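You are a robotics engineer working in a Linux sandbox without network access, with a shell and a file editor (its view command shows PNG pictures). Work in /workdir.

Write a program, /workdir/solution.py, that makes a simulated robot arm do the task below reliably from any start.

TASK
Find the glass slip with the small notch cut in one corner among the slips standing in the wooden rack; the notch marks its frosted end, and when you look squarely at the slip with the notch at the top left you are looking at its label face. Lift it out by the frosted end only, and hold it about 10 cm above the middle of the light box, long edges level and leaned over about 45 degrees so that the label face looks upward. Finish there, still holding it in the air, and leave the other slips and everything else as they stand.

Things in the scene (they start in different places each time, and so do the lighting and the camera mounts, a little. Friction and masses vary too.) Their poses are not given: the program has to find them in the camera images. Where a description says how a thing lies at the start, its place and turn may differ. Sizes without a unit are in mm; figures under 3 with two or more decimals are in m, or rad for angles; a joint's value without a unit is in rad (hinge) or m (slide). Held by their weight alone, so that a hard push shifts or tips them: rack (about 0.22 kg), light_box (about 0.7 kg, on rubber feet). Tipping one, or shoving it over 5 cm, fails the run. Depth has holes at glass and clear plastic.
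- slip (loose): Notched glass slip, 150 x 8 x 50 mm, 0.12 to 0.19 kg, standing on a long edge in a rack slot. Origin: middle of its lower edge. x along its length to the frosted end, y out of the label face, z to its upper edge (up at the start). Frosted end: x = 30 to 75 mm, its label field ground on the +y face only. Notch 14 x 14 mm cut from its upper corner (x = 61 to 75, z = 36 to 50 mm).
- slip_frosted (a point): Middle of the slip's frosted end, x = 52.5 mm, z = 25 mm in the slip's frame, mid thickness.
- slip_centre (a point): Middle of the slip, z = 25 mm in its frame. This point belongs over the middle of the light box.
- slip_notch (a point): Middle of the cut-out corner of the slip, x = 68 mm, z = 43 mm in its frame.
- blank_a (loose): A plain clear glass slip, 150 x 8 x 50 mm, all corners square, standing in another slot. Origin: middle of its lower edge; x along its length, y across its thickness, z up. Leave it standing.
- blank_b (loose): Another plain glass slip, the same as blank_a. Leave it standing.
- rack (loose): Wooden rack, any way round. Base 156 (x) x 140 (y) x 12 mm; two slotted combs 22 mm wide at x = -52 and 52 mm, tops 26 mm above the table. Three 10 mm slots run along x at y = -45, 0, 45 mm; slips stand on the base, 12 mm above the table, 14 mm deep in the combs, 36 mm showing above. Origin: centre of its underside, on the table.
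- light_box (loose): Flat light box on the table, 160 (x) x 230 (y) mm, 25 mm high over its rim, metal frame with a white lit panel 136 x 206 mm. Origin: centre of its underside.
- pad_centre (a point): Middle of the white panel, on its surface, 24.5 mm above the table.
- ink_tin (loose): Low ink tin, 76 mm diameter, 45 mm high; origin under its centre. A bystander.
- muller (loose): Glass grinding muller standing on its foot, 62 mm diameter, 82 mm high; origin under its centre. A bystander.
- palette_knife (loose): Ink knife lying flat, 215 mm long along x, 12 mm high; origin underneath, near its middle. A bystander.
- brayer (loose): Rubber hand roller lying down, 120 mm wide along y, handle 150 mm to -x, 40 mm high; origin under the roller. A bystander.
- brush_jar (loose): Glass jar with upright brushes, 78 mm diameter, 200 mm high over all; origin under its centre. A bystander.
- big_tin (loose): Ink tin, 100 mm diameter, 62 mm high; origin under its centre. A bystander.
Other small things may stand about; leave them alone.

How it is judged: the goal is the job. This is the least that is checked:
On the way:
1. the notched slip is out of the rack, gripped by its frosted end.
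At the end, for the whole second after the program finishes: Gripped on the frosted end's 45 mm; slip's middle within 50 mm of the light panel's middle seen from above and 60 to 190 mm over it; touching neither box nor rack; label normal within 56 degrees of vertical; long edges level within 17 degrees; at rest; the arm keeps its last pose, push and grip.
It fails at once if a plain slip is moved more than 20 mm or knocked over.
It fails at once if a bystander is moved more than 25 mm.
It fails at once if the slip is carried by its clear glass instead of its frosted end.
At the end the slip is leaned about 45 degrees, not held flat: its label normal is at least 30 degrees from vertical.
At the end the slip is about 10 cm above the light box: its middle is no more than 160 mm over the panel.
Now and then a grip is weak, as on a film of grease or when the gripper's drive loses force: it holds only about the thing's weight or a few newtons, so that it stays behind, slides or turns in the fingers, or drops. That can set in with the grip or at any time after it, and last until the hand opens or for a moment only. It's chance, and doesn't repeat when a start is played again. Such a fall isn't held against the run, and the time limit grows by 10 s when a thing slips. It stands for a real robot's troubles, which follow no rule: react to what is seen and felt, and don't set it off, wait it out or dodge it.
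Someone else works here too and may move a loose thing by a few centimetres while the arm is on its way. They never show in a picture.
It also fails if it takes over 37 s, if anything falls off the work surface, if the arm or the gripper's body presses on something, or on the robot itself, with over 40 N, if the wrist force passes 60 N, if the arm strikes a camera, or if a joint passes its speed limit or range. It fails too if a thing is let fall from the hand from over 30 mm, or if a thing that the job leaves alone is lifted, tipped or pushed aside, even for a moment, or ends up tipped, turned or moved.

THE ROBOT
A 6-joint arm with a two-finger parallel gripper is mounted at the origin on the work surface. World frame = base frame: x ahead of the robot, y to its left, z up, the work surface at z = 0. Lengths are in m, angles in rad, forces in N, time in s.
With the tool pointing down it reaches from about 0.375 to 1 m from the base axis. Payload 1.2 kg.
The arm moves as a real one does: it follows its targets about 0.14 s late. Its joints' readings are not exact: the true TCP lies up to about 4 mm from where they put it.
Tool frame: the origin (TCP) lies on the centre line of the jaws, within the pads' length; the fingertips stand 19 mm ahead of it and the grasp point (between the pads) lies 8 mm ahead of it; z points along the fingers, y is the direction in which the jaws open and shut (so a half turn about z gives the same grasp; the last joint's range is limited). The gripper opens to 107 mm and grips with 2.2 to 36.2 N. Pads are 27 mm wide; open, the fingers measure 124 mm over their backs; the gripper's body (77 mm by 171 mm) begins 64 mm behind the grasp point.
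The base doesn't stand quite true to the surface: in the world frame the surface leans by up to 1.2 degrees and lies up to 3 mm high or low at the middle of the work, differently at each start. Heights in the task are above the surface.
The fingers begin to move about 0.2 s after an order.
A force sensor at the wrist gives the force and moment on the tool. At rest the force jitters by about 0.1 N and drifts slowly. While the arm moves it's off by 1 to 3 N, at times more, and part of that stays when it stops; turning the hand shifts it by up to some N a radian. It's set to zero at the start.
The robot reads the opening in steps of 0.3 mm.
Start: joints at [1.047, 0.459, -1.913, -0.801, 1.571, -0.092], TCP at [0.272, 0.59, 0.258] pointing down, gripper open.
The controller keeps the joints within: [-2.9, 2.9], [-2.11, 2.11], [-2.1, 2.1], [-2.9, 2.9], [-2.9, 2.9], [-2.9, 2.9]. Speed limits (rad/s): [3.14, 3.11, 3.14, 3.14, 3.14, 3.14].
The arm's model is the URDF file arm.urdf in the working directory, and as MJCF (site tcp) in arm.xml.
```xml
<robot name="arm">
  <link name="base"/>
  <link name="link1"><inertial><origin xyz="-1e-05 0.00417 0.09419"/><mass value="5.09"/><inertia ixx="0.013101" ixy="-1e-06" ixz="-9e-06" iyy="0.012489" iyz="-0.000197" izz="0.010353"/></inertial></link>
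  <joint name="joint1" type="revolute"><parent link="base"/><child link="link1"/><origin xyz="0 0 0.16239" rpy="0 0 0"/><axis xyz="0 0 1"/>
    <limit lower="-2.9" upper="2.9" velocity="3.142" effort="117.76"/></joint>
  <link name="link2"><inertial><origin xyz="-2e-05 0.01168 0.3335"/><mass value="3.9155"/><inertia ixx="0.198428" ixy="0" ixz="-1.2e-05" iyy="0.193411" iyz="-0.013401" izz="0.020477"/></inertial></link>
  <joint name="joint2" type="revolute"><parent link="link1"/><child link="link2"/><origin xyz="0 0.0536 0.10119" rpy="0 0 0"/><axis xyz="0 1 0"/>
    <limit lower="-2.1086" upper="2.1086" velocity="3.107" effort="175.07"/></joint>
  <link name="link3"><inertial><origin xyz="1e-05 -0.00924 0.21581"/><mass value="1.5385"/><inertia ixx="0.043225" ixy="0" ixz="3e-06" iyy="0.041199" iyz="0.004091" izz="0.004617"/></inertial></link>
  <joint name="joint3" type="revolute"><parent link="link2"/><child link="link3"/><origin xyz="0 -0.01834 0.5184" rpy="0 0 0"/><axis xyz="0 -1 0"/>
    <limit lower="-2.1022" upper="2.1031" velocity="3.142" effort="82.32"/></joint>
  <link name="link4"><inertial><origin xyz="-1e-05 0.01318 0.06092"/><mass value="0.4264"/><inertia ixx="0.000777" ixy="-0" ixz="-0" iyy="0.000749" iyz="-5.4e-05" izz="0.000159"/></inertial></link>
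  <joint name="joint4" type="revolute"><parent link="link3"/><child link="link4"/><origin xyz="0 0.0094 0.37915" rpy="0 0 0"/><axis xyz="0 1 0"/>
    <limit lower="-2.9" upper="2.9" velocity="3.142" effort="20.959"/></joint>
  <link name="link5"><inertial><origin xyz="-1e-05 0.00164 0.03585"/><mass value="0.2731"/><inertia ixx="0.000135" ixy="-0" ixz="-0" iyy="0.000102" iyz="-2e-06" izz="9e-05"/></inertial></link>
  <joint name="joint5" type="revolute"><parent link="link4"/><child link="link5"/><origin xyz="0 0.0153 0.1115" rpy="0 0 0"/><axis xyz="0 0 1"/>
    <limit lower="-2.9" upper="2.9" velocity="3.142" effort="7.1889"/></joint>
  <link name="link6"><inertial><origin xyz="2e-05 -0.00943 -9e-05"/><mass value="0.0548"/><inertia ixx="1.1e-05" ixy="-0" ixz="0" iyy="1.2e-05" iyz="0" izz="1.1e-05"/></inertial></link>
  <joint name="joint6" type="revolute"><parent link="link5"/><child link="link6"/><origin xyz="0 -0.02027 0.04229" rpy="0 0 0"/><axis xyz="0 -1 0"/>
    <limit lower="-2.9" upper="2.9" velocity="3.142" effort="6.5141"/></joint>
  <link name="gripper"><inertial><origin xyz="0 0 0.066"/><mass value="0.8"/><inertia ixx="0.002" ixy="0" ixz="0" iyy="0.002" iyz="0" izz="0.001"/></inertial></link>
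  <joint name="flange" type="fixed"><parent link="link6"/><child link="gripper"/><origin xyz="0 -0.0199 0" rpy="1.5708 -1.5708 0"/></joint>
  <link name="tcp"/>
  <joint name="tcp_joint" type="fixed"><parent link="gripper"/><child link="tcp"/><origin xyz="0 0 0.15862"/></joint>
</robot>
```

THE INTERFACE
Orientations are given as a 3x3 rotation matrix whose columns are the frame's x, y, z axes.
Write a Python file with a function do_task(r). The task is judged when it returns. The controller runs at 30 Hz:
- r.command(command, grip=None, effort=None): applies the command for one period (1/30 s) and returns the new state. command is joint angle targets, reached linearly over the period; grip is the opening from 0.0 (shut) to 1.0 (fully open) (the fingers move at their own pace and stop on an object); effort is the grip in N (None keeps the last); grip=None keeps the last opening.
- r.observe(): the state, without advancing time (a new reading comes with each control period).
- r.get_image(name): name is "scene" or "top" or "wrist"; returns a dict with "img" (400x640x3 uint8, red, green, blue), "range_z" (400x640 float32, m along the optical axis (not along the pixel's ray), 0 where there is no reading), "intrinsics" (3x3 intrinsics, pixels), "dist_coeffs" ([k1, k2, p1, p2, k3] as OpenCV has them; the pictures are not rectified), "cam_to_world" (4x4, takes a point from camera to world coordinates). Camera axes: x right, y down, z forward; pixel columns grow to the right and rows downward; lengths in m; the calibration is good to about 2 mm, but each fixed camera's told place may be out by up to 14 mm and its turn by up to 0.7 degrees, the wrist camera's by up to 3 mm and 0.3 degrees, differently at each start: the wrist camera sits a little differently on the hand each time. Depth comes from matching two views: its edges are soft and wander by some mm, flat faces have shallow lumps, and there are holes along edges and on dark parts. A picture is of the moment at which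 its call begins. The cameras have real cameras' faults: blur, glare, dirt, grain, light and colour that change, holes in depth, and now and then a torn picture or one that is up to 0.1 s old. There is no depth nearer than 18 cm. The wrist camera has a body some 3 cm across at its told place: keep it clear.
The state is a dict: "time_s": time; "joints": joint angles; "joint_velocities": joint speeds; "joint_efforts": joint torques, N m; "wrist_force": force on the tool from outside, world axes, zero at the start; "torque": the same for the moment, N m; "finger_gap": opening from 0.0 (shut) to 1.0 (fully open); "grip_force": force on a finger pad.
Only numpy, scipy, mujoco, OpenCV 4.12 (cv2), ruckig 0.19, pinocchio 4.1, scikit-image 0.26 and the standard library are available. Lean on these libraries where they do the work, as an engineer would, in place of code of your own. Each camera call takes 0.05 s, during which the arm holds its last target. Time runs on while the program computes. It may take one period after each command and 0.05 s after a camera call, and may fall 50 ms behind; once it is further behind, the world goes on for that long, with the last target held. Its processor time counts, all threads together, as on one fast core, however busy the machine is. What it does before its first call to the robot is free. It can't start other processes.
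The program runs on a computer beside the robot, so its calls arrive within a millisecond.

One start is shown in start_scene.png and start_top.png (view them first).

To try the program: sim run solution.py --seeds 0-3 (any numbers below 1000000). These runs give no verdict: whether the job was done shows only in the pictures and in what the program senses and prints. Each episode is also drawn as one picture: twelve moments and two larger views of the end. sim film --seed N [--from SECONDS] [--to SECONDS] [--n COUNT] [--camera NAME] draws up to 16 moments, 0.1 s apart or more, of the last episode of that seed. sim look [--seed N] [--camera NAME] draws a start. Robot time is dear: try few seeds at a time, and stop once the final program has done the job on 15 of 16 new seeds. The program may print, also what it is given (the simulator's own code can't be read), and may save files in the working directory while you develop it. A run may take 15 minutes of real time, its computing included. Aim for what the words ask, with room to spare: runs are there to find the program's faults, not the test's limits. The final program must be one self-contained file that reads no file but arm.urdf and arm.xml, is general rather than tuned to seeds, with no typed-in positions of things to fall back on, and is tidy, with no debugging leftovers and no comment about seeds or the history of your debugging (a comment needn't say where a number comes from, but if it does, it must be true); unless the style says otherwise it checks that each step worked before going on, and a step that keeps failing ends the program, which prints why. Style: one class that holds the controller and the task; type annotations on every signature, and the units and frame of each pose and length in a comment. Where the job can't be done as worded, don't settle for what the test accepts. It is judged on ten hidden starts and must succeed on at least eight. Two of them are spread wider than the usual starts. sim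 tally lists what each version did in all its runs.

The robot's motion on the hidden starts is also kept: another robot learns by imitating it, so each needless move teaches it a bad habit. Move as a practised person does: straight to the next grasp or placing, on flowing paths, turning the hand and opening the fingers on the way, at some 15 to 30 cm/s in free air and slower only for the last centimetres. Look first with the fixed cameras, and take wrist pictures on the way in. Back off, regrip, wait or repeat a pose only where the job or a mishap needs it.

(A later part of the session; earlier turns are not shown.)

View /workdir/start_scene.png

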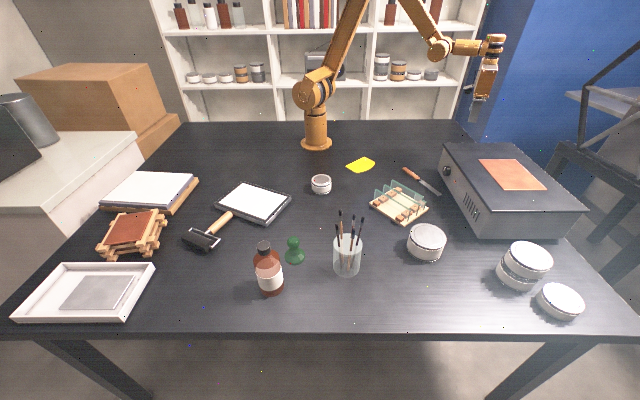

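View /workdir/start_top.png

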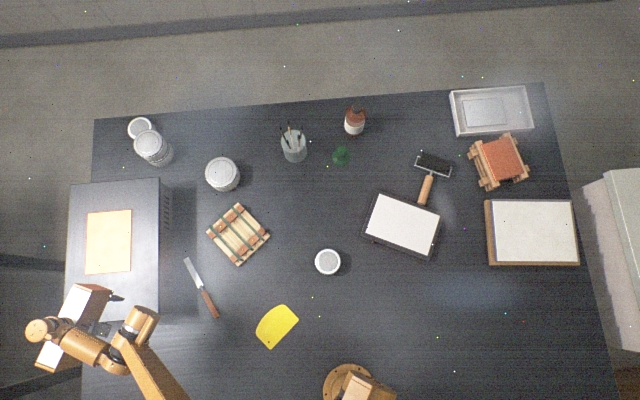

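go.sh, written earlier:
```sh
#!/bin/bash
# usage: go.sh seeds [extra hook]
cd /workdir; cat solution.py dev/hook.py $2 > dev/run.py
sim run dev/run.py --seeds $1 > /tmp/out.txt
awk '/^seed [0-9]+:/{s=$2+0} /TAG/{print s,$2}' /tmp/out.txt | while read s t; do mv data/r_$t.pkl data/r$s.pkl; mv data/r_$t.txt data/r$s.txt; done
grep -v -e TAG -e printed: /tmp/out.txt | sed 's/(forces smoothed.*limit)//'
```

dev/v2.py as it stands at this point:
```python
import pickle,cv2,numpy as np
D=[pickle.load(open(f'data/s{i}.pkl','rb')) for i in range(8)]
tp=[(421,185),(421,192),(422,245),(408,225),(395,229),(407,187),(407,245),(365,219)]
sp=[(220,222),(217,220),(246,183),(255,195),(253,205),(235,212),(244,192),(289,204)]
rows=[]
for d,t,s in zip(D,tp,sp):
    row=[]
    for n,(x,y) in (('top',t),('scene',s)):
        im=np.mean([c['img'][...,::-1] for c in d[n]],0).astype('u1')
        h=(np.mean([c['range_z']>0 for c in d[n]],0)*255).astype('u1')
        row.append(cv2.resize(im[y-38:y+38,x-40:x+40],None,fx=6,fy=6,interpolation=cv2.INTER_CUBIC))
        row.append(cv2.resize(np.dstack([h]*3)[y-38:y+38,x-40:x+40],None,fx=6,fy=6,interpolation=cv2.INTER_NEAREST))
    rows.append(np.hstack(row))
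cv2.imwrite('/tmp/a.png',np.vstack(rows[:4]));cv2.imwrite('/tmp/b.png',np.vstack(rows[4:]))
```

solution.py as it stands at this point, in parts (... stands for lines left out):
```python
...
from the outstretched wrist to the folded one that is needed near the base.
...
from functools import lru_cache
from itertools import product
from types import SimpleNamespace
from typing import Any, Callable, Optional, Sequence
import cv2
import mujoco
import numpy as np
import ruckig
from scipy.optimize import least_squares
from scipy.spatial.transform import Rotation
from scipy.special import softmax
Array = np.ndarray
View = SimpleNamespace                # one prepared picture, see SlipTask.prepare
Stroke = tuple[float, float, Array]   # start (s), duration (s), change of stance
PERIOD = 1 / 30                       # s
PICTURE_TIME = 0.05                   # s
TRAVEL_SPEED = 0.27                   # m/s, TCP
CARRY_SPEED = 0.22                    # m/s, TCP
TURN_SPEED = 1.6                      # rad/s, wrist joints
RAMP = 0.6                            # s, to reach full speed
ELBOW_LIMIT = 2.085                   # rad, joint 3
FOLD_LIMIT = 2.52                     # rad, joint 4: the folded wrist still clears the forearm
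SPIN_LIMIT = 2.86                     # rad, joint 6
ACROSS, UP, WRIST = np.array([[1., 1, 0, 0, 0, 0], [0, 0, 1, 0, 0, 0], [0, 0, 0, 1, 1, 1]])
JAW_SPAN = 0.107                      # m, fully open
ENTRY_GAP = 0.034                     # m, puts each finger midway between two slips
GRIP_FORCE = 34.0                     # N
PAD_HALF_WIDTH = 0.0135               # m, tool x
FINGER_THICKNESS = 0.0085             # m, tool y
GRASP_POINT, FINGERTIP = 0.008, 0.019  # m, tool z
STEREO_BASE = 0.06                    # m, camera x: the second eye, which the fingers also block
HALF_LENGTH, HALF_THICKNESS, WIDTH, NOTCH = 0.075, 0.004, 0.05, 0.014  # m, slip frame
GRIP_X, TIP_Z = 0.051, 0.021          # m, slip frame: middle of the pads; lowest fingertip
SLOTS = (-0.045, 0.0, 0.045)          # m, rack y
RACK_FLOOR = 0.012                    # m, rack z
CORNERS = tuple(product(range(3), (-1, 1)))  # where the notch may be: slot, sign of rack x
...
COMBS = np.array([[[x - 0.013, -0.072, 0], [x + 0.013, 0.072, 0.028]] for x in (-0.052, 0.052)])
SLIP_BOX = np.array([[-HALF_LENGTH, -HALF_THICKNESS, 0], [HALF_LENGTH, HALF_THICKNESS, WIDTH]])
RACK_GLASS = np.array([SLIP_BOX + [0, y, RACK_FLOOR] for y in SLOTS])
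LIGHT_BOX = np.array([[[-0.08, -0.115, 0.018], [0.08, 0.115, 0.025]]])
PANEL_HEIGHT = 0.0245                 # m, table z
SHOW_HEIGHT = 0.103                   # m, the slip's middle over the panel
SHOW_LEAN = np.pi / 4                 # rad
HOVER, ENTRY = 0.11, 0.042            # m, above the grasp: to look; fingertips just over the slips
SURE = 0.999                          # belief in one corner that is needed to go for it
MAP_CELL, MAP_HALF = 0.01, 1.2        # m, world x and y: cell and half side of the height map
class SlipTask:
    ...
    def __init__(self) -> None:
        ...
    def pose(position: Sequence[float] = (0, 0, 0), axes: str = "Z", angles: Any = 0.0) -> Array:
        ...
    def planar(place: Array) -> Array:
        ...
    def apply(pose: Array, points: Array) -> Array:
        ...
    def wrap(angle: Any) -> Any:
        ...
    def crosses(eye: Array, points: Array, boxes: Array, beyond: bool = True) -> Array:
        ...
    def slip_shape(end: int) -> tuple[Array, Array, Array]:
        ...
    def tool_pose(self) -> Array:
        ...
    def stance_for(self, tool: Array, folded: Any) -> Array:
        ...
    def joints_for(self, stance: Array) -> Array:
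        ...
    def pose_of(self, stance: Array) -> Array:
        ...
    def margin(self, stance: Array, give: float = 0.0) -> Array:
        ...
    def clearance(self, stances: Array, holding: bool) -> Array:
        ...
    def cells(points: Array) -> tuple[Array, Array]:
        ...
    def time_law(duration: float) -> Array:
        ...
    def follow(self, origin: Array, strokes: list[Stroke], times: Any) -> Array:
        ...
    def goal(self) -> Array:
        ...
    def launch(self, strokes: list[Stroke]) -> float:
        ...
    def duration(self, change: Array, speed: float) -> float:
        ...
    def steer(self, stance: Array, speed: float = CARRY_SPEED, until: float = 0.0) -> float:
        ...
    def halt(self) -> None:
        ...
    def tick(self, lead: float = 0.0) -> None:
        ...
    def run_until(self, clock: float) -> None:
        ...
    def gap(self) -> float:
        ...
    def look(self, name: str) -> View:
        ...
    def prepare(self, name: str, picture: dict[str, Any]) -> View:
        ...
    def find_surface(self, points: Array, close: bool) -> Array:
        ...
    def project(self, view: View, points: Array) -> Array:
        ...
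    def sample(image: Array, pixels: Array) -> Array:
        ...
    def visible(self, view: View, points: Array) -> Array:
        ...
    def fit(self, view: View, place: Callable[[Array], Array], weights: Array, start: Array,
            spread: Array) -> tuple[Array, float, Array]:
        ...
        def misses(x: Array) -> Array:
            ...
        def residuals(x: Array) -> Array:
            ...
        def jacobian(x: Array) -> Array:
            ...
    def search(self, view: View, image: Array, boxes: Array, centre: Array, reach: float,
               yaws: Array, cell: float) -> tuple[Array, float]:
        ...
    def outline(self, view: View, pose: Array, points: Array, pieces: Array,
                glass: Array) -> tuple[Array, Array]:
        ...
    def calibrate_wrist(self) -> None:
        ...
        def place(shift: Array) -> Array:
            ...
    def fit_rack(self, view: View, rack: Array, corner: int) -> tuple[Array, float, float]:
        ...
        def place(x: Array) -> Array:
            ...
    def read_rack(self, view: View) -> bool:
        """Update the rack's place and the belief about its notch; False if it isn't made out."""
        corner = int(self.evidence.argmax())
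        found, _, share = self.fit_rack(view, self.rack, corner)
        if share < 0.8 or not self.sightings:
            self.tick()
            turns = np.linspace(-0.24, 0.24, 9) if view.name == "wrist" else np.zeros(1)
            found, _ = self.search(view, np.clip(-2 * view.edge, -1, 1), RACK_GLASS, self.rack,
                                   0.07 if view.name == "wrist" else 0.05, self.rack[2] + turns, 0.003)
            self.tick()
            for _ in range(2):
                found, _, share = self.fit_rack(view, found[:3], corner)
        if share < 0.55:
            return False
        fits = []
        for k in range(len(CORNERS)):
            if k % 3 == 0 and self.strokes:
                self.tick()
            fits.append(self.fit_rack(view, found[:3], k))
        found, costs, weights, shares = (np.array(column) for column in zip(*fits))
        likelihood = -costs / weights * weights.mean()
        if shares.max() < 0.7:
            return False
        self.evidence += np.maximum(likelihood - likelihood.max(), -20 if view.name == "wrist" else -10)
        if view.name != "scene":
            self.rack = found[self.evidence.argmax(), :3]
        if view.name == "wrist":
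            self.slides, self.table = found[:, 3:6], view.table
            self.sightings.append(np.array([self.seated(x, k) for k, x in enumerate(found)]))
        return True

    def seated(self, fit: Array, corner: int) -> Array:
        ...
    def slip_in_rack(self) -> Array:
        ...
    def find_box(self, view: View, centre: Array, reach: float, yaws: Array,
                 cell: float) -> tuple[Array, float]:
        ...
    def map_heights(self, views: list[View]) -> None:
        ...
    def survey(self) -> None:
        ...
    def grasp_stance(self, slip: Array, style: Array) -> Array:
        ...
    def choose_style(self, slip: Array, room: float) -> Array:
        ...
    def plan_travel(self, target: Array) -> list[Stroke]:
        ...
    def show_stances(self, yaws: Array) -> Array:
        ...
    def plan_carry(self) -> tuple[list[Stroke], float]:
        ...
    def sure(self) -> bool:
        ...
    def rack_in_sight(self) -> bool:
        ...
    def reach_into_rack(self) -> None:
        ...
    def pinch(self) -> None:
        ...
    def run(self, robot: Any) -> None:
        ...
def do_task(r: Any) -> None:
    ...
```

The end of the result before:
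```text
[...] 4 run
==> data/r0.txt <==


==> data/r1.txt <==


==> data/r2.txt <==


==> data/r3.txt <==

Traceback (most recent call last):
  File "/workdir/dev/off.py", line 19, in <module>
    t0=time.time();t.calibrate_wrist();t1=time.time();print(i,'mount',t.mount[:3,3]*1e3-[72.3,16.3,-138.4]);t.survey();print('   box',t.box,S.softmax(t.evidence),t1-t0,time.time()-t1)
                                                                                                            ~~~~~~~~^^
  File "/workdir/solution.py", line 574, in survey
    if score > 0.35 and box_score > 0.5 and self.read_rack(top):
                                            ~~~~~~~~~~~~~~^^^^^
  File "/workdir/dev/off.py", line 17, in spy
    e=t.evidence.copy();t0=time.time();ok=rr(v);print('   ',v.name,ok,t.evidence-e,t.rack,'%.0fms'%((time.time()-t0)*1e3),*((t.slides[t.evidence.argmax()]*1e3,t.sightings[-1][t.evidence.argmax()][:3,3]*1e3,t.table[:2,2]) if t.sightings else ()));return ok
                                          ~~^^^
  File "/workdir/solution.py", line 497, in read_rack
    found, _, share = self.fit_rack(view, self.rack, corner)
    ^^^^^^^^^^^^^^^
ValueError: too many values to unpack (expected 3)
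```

```bash
cd /workdir; sed -i 's/found, _, share = self.fit_rack/found, _, _, share = self.fit_rack/' solution.py; export OMP_NUM_THREADS=1 OPENBLAS_NUM_THREADS=1
python dev/off.py > /tmp/o.txt && { cut -c1-72 /tmp/o.txt| grep -v -e False -e style -e box; dev/go.sh 0-3; tail -n 30 data/r[0-3].txt; }
```

```text
[-0. -0.  0.  0.  0.  0.] 7.771561172376096e-16
[ 0.3  0.7 -1.5  2.  -1.1  2. ] 5.551115123125783e-16
0 mount [ 1.601 -0.85   1.383]
    top True [-7.886 -9.235 -7.299 -6.479 -5.574  0.   ] [ 0.625 -0.288 
    scene True [-2.231 -4.92  -5.33  -5.544 -4.312  0.   ] [ 0.625 -0.28
    wrist True [-17.224 -20.    -17.245 -20.    -17.014   0.   ] [ 0.617
    wrist True [-18.63  -20.    -18.614 -20.    -17.925   0.   ] [ 0.617
    wrist True [ -4.727 -20.      0.    -20.     -4.874  -7.266] [ 0.617
    wrist True [-14.239 -20.    -14.534 -20.    -20.      0.   ] [ 0.621
    wrist True [-20. -20. -20. -20. -20.   0.] [ 0.618 -0.286  0.768] 83
    wrist True [-20. -20. -20. -20. -20.   0.] [ 0.618 -0.286  0.769] 20
    wrist True [-20. -20. -20. -20. -20.   0.] [ 0.618 -0.286  0.77 ] 20
    wrist True [-20. -20. -20. -20. -20.   0.] [ 0.618 -0.286  0.769] 23
    wrist True [-20. -20. -20. -20. -20.   0.] [ 0.618 -0.286  0.769] 21
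    wrist True [-20. -20. -20. -20. -20.   0.] [ 0.618 -0.286  0.768] 23
1 mount [1.398 2.128 0.617]
    top True [-2.104 -2.521 -1.143  0.    -2.471 -2.033] [ 0.585 -0.263 
    scene True [-10. -10. -10.   0. -10. -10.] [ 0.585 -0.263  2.817] 26
    wrist True [-20.      0.    -20.     -0.182  -0.218  -0.271] [ 0.592
    wrist True [-20.     -2.782 -20.      0.    -20.    -12.167] [ 0.592
    wrist True [-20.      0.    -20.     -0.828 -20.    -20.   ] [ 0.593
    wrist True [-19.522 -20.    -20.      0.    -20.    -20.   ] [ 0.593
    wrist True [ -5.781 -18.133  -4.42    0.    -17.029  -4.658] [ 0.592
    wrist True [-20.    -20.     -3.289   0.    -20.     -1.256] [ 0.593
    wrist True [-20.    -20.     -4.003  -0.68  -20.      0.   ] [ 0.593
    wrist True [-20.      0.     -4.18   -0.631 -20.     -8.969] [ 0.593
    wrist True [-20.     -1.035  -5.35   -3.131 -20.      0.   ] [ 0.593
    wrist True [-20.     -0.093  -9.894  -2.727 -20.      0.   ] [ 0.593
    wrist True [-20.     -3.016  -9.27   -1.058 -20.      0.   ] [ 0.593
2 mount [ 2.374 -0.361 -0.437]
    top True [-6.352 -6.383  0.    -4.296 -6.955 -5.064] [ 0.412 -0.266 
    scene True [-10. -10.   0. -10. -10. -10.] [ 0.412 -0.266  1.362] 27
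    wrist True [-14.044 -10.613   0.     -0.338  -0.047  -0.047] [ 0.399
    wrist True [-20.    -17.216   0.    -16.819 -17.056 -17.071] [ 0.399
    wrist True [-20.    -19.319   0.    -18.345 -18.487 -18.465] [ 0.4  
    wrist True [-20.    -17.584   0.    -17.078 -16.996 -17.051] [ 0.4  
    wrist True [-16.184   0.     -0.399  -0.355  -0.383  -0.401] [ 0.4  
3 mount [-0.118 -0.007  1.65 ]
    top True [-5.537 -5.713 -3.402  0.    -5.703 -3.954] [ 0.484 -0.222 
    scene True [-1.391 -2.173 -1.053  0.    -1.427 -2.566] [ 0.484 -0.22
    wrist True [ -2.563 -10.513  -2.621   0.     -2.558  -3.025] [ 0.47 
    wrist True [-0.65  -5.25  -0.131  0.    -0.98  -2.071] [ 0.476 -0.21
    wrist True [ -9.904 -14.18   -9.729   0.     -9.725 -20.   ] [ 0.481
    wrist True [-20. -20. -20.   0. -20. -20.] [ 0.482 -0.208  0.51 ] 22
    wrist True [-20. -20. -20.   0. -20. -20.] [ 0.484 -0.21   0.511] 21
    wrist True [ -0.136 -20.     -0.049  -0.439   0.     -0.065] [ 0.482
    wrist True [  0.    -20.     -0.265  -0.203  -0.202  -0.213] [ 0.482
    wrist True [ -0.084 -20.      0.     -0.064  -0.022  -0.001] [ 0.482
    wrist True [  0.    -20.     -0.067  -0.066  -0.015  -0.016] [ 0.482
4 mount [-0.571 -0.125 -1.527]
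    top True [-1.836 -2.417  0.    -2.325 -1.363 -2.391] [ 0.494 -0.18  
    scene True [ 0.    -6.621 -0.023 -4.053 -9.143 -6.686] [ 0.494 -0.18
5 mount [-2.075 -0.625 -1.201]
    top True [-4.609 -4.939 -4.664 -6.53   0.    -4.177] [ 0.584 -0.245 
    scene True [-10. -10. -10. -10.   0. -10.] [ 0.584 -0.245  1.789] 28
6 mount [ 0.311 -0.807  2.438]
    top True [-3.073 -3.148 -2.454  0.    -0.594 -2.615] [ 0.437 -0.235 
    scene True [-6.415 -0.037 -4.654  0.    -4.482 -6.305] [ 0.437 -0.23
7 mount [0.21  0.747 1.117]
    top True [-3.053 -3.608  0.    -1.885 -2.215 -3.578] [ 0.527 -0.081 
    scene True [-10. -10.   0. -10. -10. -10.] [ 0.527 -0.081  1.42 ] 36
seed 0: ran (12.63 s, 0.05 s of it while the program computed)
  peaks : {'wrist_N': 4.5, 'joint_speed': 0.27}
seed 1: ran (12.7 s, 0.05 s of it while the program computed)
  peaks : {'wrist_N': 5.46, 'joint_speed': 0.22}
seed 2: ran (12.75 s, 0.05 s of it while the program computed)
  peaks : {'wrist_N': 3.41, 'joint_speed': 0.52}; upsets: ['light_box was moved 19 mm at 9.9 s']
seed 3: ran (11.82 s)
  peaks : {'wrist_N': 3.41, 'joint_speed': 0.62}; upsets: ['light_box was moved 25 mm at 2.8 s']
seed 0 drawn, picture: /workdir/pics/film_21_0.png
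seed 1 drawn, picture: /workdir/pics/film_21_1.png
seed 2 drawn, picture: /workdir/pics/film_21_2.png
seed 3 drawn, picture: /workdir/pics/film_21_3.png
4 run
==> data/r0.txt <==
0.33 read_rack top True [-10.  -9.  -9.  -9.  -4.   0.]  yaw 0.768 z 0.257
0.40 read_rack scene True [-12. -12. -12. -12.  -5.   0.]  yaw 0.768 z 0.257
0.40 survey box [0.536 0.172 0.   ]
0.40 choose_style [0. 0. 0.] r 0.668
4.48 read_rack wrist True [-21. -32. -21. -32. -15.   0.] [ 626.1 -216.5   36.9] yaw 0.767 z 0.181
4.67 read_rack wrist True [-27. -52. -27. -52. -32.   0.] [ 626.2 -216.5   37.1] yaw 0.768 z 0.168
4.85 read_rack wrist True [-35. -72. -33. -72. -42.   0.] [ 625.7 -215.9   35.9] yaw 0.767 z 0.161
5.03 read_rack wrist True [-51. -92. -51. -92. -58.   0.] [ 626.1 -216.8   37.1] yaw 0.766 z 0.152
5.22 read_rack wrist True [ -53. -111.  -51.  -96.  -58.    0.] [ 626.  -216.8   37.2] yaw 0.768 z 0.135
6.28 reach_into_rack None
6.92 pinch None gap 7.8 F 34.0

==> data/r1.txt <==
0.33 read_rack top True [-0. -3. -1.  0. -2. -5.]  yaw 2.818 z 0.257
0.40 read_rack scene True [-10. -13. -11.   0. -12. -15.]  yaw 2.818 z 0.257
0.40 survey box [0.456 0.16  0.162]
0.40 choose_style [ 0.     0.    -0.349] r 0.592
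4.12 read_rack wrist True [-30. -33. -31.   0. -32. -35.] [ 545.5 -264.4   38.6] yaw 2.809 z 0.199
4.30 read_rack wrist True [-50. -53. -51.   0. -52. -55.] [ 546.  -264.5   38.7] yaw 2.812 z 0.184
4.48 read_rack wrist True [-70. -73. -71.   0. -72. -75.] [ 546.6 -264.7   38.9] yaw 2.813 z 0.174
4.67 read_rack wrist True [-90. -93. -91.   0. -92. -95.] [ 546.7 -264.5   39.1] yaw 2.812 z 0.168
4.85 read_rack wrist True [-110. -113. -111.    0. -112. -115.] [ 546.8 -264.6   39.1] yaw 2.811 z 0.159
5.03 read_rack wrist True [-130. -133. -131.    0. -132. -135.] [ 546.5 -264.5   39.1] yaw 2.812 z 0.140
6.10 reach_into_rack None
6.73 pinch None gap 7.8 F 34.0

==> data/r2.txt <==
0.33 read_rack top True [-9. -8.  0. -7. -8. -8.]  yaw 1.357 z 0.257
0.40 read_rack scene True [-19. -18.   0. -17. -18. -18.]  yaw 1.357 z 0.257
0.40 survey box [0.576 0.068 2.668]
0.40 choose_style [1. 0. 0.] r 0.511
4.05 read_rack wrist True [-19. -20.   0. -33. -18. -38.] [ 385.6 -320.9   34.8] yaw 1.348 z 0.253
4.23 read_rack wrist True [-19. -25.   0. -51. -18. -57.] [ 386.2 -320.8   34.7] yaw 1.350 z 0.232
4.42 read_rack wrist True [-22. -29.   0. -71. -22. -77.] [ 386.4 -320.9   34.5] yaw 1.351 z 0.216
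4.60 read_rack wrist True [-42. -49.   0. -91. -42. -97.] [ 386.7 -321.1   34.3] yaw 1.351 z 0.197
4.78 read_rack wrist True [ -62.  -69.    0. -111.  -62. -117.] [ 386.8 -321.5   34.2] yaw 1.351 z 0.181
4.97 read_rack wrist True [ -82.  -88.    0. -124.  -82. -132.] [ 386.9 -321.8   34.1] yaw 1.351 z 0.166
5.15 read_rack wrist True [ -96.  -97.    0. -131. -102. -140.] [ 386.8 -322.    31.2] yaw 1.350 z 0.151
5.33 read_rack wrist True [-115.  -96.    0. -131. -104. -143.] [ 387.  -321.8   34. ] yaw 1.352 z 0.132
6.40 reach_into_rack None
7.03 pinch None gap 7.8 F 34.0

==> data/r3.txt <==
0.28 read_rack top True [-3. -4. -3.  0. -2. -2.]  yaw 0.520 z 0.257
0.35 read_rack scene True [-5. -7. -5.  0. -4. -6.]  yaw 0.520 z 0.257
0.35 survey box [0.556 0.116 0.05 ]
0.35 choose_style [1. 0. 0.] r 0.563
4.17 read_rack wrist True [-23. -27. -21.   0. -22. -26.] [ 523.  -188.5   33.8] yaw 0.510 z 0.201
4.35 read_rack wrist True [-36. -47. -37.   0. -34. -46.] [ 523.1 -188.3   33.8] yaw 0.509 z 0.177
4.53 read_rack wrist True [-46. -67. -46.   0. -42. -63.] [ 523.3 -188.1   33.8] yaw 0.509 z 0.163
4.72 read_rack wrist True [-53. -87. -62.   0. -56. -76.] [ 523.  -188.3   33.9] yaw 0.510 z 0.150
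4.90 read_rack wrist True [-70. -86. -61.   0. -52. -92.] [ 523.1 -188.2   33.9] yaw 0.508 z 0.132
5.97 reach_into_rack None
6.60 pinch None gap 7.8 F 34.0
```

View /workdir/pics/film_21_2.png

```bash
cd /workdir; cat > dev/v4.py <<'E'
import pickle,cv2,numpy as np,sys
# seed:cam:time ...
ims=[];C={}
for a in sys.argv[1:]:
    i,cam,t=a.split(':')
    if i not in C:C[i]=pickle.load(open(f'data/r{i}.pkl','rb'))
    n,s,c=min((x for x in C[i]['im'] if x[0][0]==cam),key=lambda x:abs(x[1]['time_s']-float(t)))
    z=c['range_z'];d=cv2.applyColorMap(np.clip((z-.15)/(.4 if cam=='w' else 1.6)*255,0,255).astype('u1'),cv2.COLORMAP_TURBO)*(z>0)[...,None].astype('u1')
    im=np.vstack([c['img'][...,::-1],d]).copy();cv2.putText(im,'%s %.2f'%(i,s['time_s']),(5,25),0,.9,(0,0,255),2);ims.append(im)
while len(ims)%4:ims.append(0*ims[0])
cv2.imwrite('/tmp/a.png',cv2.resize(np.vstack([np.hstack(ims[i:i+4]) for i in range(0,len(ims),4)]),None,fx=.65,fy=.65,interpolation=cv2.INTER_AREA))
E
python dev/v4.py 0:w:7 0:w:7.7 0:w:8.8 0:w:13 2:w:7.1 2:w:13 2:s:13 2:t:13
cat > dev/st.py <<'E'
import pickle,numpy as np,sys
sys.path.insert(0,'.');import solution as S
np.set_printoptions(precision=2,suppress=True,linewidth=200,sign=' ',floatmode='fixed')
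t=S.SlipTask();L=pickle.load(open(f'data/r{sys.argv[1]}.pkl','rb'));a,b,n=float(sys.argv[2]),float(sys.argv[3]),int(sys.argv[4]);p0=None
for k,(q,g,e,s) in enumerate(L['st']):
    t.state=s;p=t.tool_pose()[:3,3]
    if a<s['time_s']<b and k%n==0 and p0 is not None:print('%.2f'%s['time_s'],np.round(p*1e3).astype(int),'v%.2f'%(np.linalg.norm(p-p0)/(s['time_s']-t0)),s['wrist_force'],s['torque'],'%.1f %.1f'%(s['finger_gap']*107,s['grip_force']))
    p0,t0=p,s['time_s']
E
python dev/st.py 0 5.6 8.6 3;python dev/st.py 2 3.9 5.5 1 | cut -c1-28
```

View /tmp/a.png

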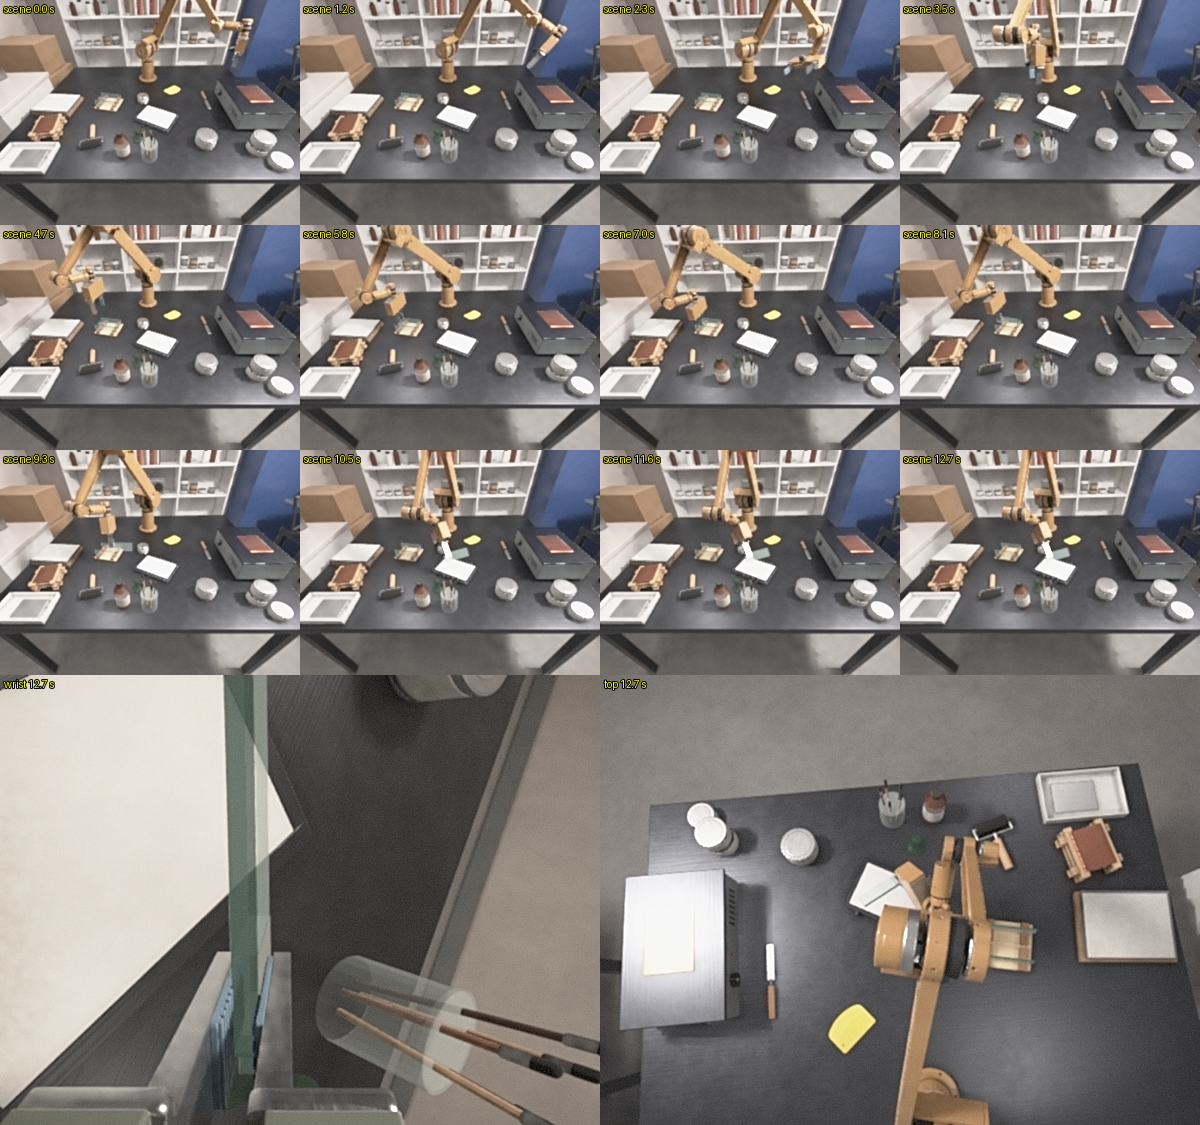

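```text
5.68 [ 626 -217   83] v0.05 [-3.04 -8.60  0.93] [-0.34  0.14 -0.08] 34.0 0.0
5.78 [ 626 -217   77] v0.07 [ -3.26 -10.01   0.75] [-0.34  0.12 -0.08] 34.0 0.0
5.88 [ 626 -217   68] v0.09 [-3.43 -9.86  0.96] [-0.34  0.13 -0.07] 34.0 0.0
5.98 [ 626 -217   60] v0.08 [-2.98 -8.78  0.51] [-0.33  0.14 -0.07] 34.0 0.0
6.08 [ 626 -217   53] v0.06 [-3.50 -8.46 -0.44] [-0.33  0.13 -0.06] 34.0 0.0
6.18 [ 625 -217   49] v0.03 [-3.72 -9.10  0.28] [-0.33  0.14 -0.06] 34.0 0.0
6.28 [ 626 -217   47] v0.01 [-3.93 -9.08 -0.20] [-0.34  0.13 -0.05] 34.0 0.0
6.38 [ 626 -217   47] v0.00 [-3.50 -9.03 -0.07] [-0.32  0.14 -0.06] 34.0 0.0
6.48 [ 626 -217   47] v0.00 [-3.65 -9.02  0.02] [-0.34  0.12 -0.07] 34.0 0.0
6.58 [ 626 -217   47] v0.00 [-3.52 -9.03  0.11] [-0.34  0.13 -0.06] 21.0 0.0
6.68 [ 626 -217   47] v0.00 [-3.64 -8.82  0.46] [-0.27  0.21 -0.10] 7.8 34.0
6.78 [ 626 -217   47] v0.00 [-4.39 -8.46  1.77] [-0.24  0.30 -0.10] 7.8 34.0
6.88 [ 626 -217   47] v0.00 [-4.96 -8.28  2.65] [-0.16  0.43 -0.10] 7.8 34.0
7.03 [ 626 -217   47] v0.00 [-4.71 -8.57  2.99] [-0.17  0.40 -0.11] 7.8 34.0
7.28 [ 626 -217   47] v0.00 [-5.04 -8.14  4.22] [-0.17  0.48 -0.12] 7.8 34.0
7.38 [ 626 -217   47] v0.00 [-5.00 -8.39  4.23] [-0.16  0.47 -0.11] 7.8 34.0
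7.53 [ 625 -217   49] v0.02 [-3.53 -8.55 -2.12] [-0.25  0.07 -0.08] 7.8 34.0
7.63 [ 625 -217   53] v0.06 [-3.85 -9.01 -2.52] [-0.25  0.07 -0.08] 7.8 34.0
7.78 [ 626 -217   68] v0.11 [-3.23 -8.27 -1.82] [-0.26  0.08 -0.08] 7.8 34.0
7.88 [ 626 -217   79] v0.11 [-3.41 -8.40 -1.01] [-0.25  0.07 -0.06] 7.8 34.0
8.03 [ 626 -217   97] v0.12 [-3.82 -9.52 -1.97] [-0.27  0.09 -0.08] 7.8 34.0
8.13 [ 626 -217  108] v0.10 [-3.99 -9.37 -2.01] [-0.28  0.08 -0.08] 7.8 34.0
8.28 [ 626 -215  125] v0.12 [-3.13 -8.96 -1.93] [-0.28  0.09 -0.07] 7.8 34.0
8.38 [ 628 -210  134] v0.12 [ -4.28 -10.13  -0.89] [-0.35  0.09 -0.08] 7.8 34.0
8.53 [ 632 -189  146] v0.17 [-3.53 -7.68 -2.32] [-0.25  0.03 -0.06] 7.8 34.0
3.95 [ 517 -157  246] v0.28 
3.98 [ 514 -163  243] v0.24 
4.02 [ 510 -170  240] v0.24 
4.05 [ 507 -178  238] v0.26 
4.08 [ 503 -185  235] v0.26 
4.12 [ 499 -192  232] v0.27 
4.20 [ 487 -211  225] v0.28 
4.23 [ 483 -218  222] v0.25 
4.27 [ 478 -225  219] v0.26 
4.30 [ 473 -232  216] v0.29 
4.38 [ 456 -252  206] v0.33 
4.42 [ 449 -258  203] v0.29 
4.45 [ 443 -265  200] v0.29 
4.48 [ 437 -272  197] v0.29 
4.57 [ 422 -288  189] v0.28 
4.60 [ 417 -293  187] v0.22 
4.63 [ 412 -297  184] v0.21 
4.67 [ 408 -302  181] v0.20 
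4.75 [ 398 -311  174] v0.18 
4.78 [ 395 -314  171] v0.14 
4.82 [ 393 -316  169] v0.12 
4.85 [ 391 -317  166] v0.11 
4.93 [ 388 -320  159] v0.09 
4.97 [ 388 -320  157] v0.08 
5.00 [ 388 -320  154] v0.08 
5.03 [ 387 -321  151] v0.09 
5.12 [ 387 -321  143] v0.10 
5.15 [ 387 -321  140] v0.10 
5.18 [ 387 -321  136] v0.10 
5.22 [ 387 -321  132] v0.11 
5.30 [ 387 -321  122] v0.13 
5.33 [ 387 -321  118] v0.12 
5.37 [ 387 -321  114] v0.11 
5.40 [ 387 -321  110] v0.12 
5.43 [ 387 -322  106] v0.11 
5.47 [ 387 -322  103] v0.11
```

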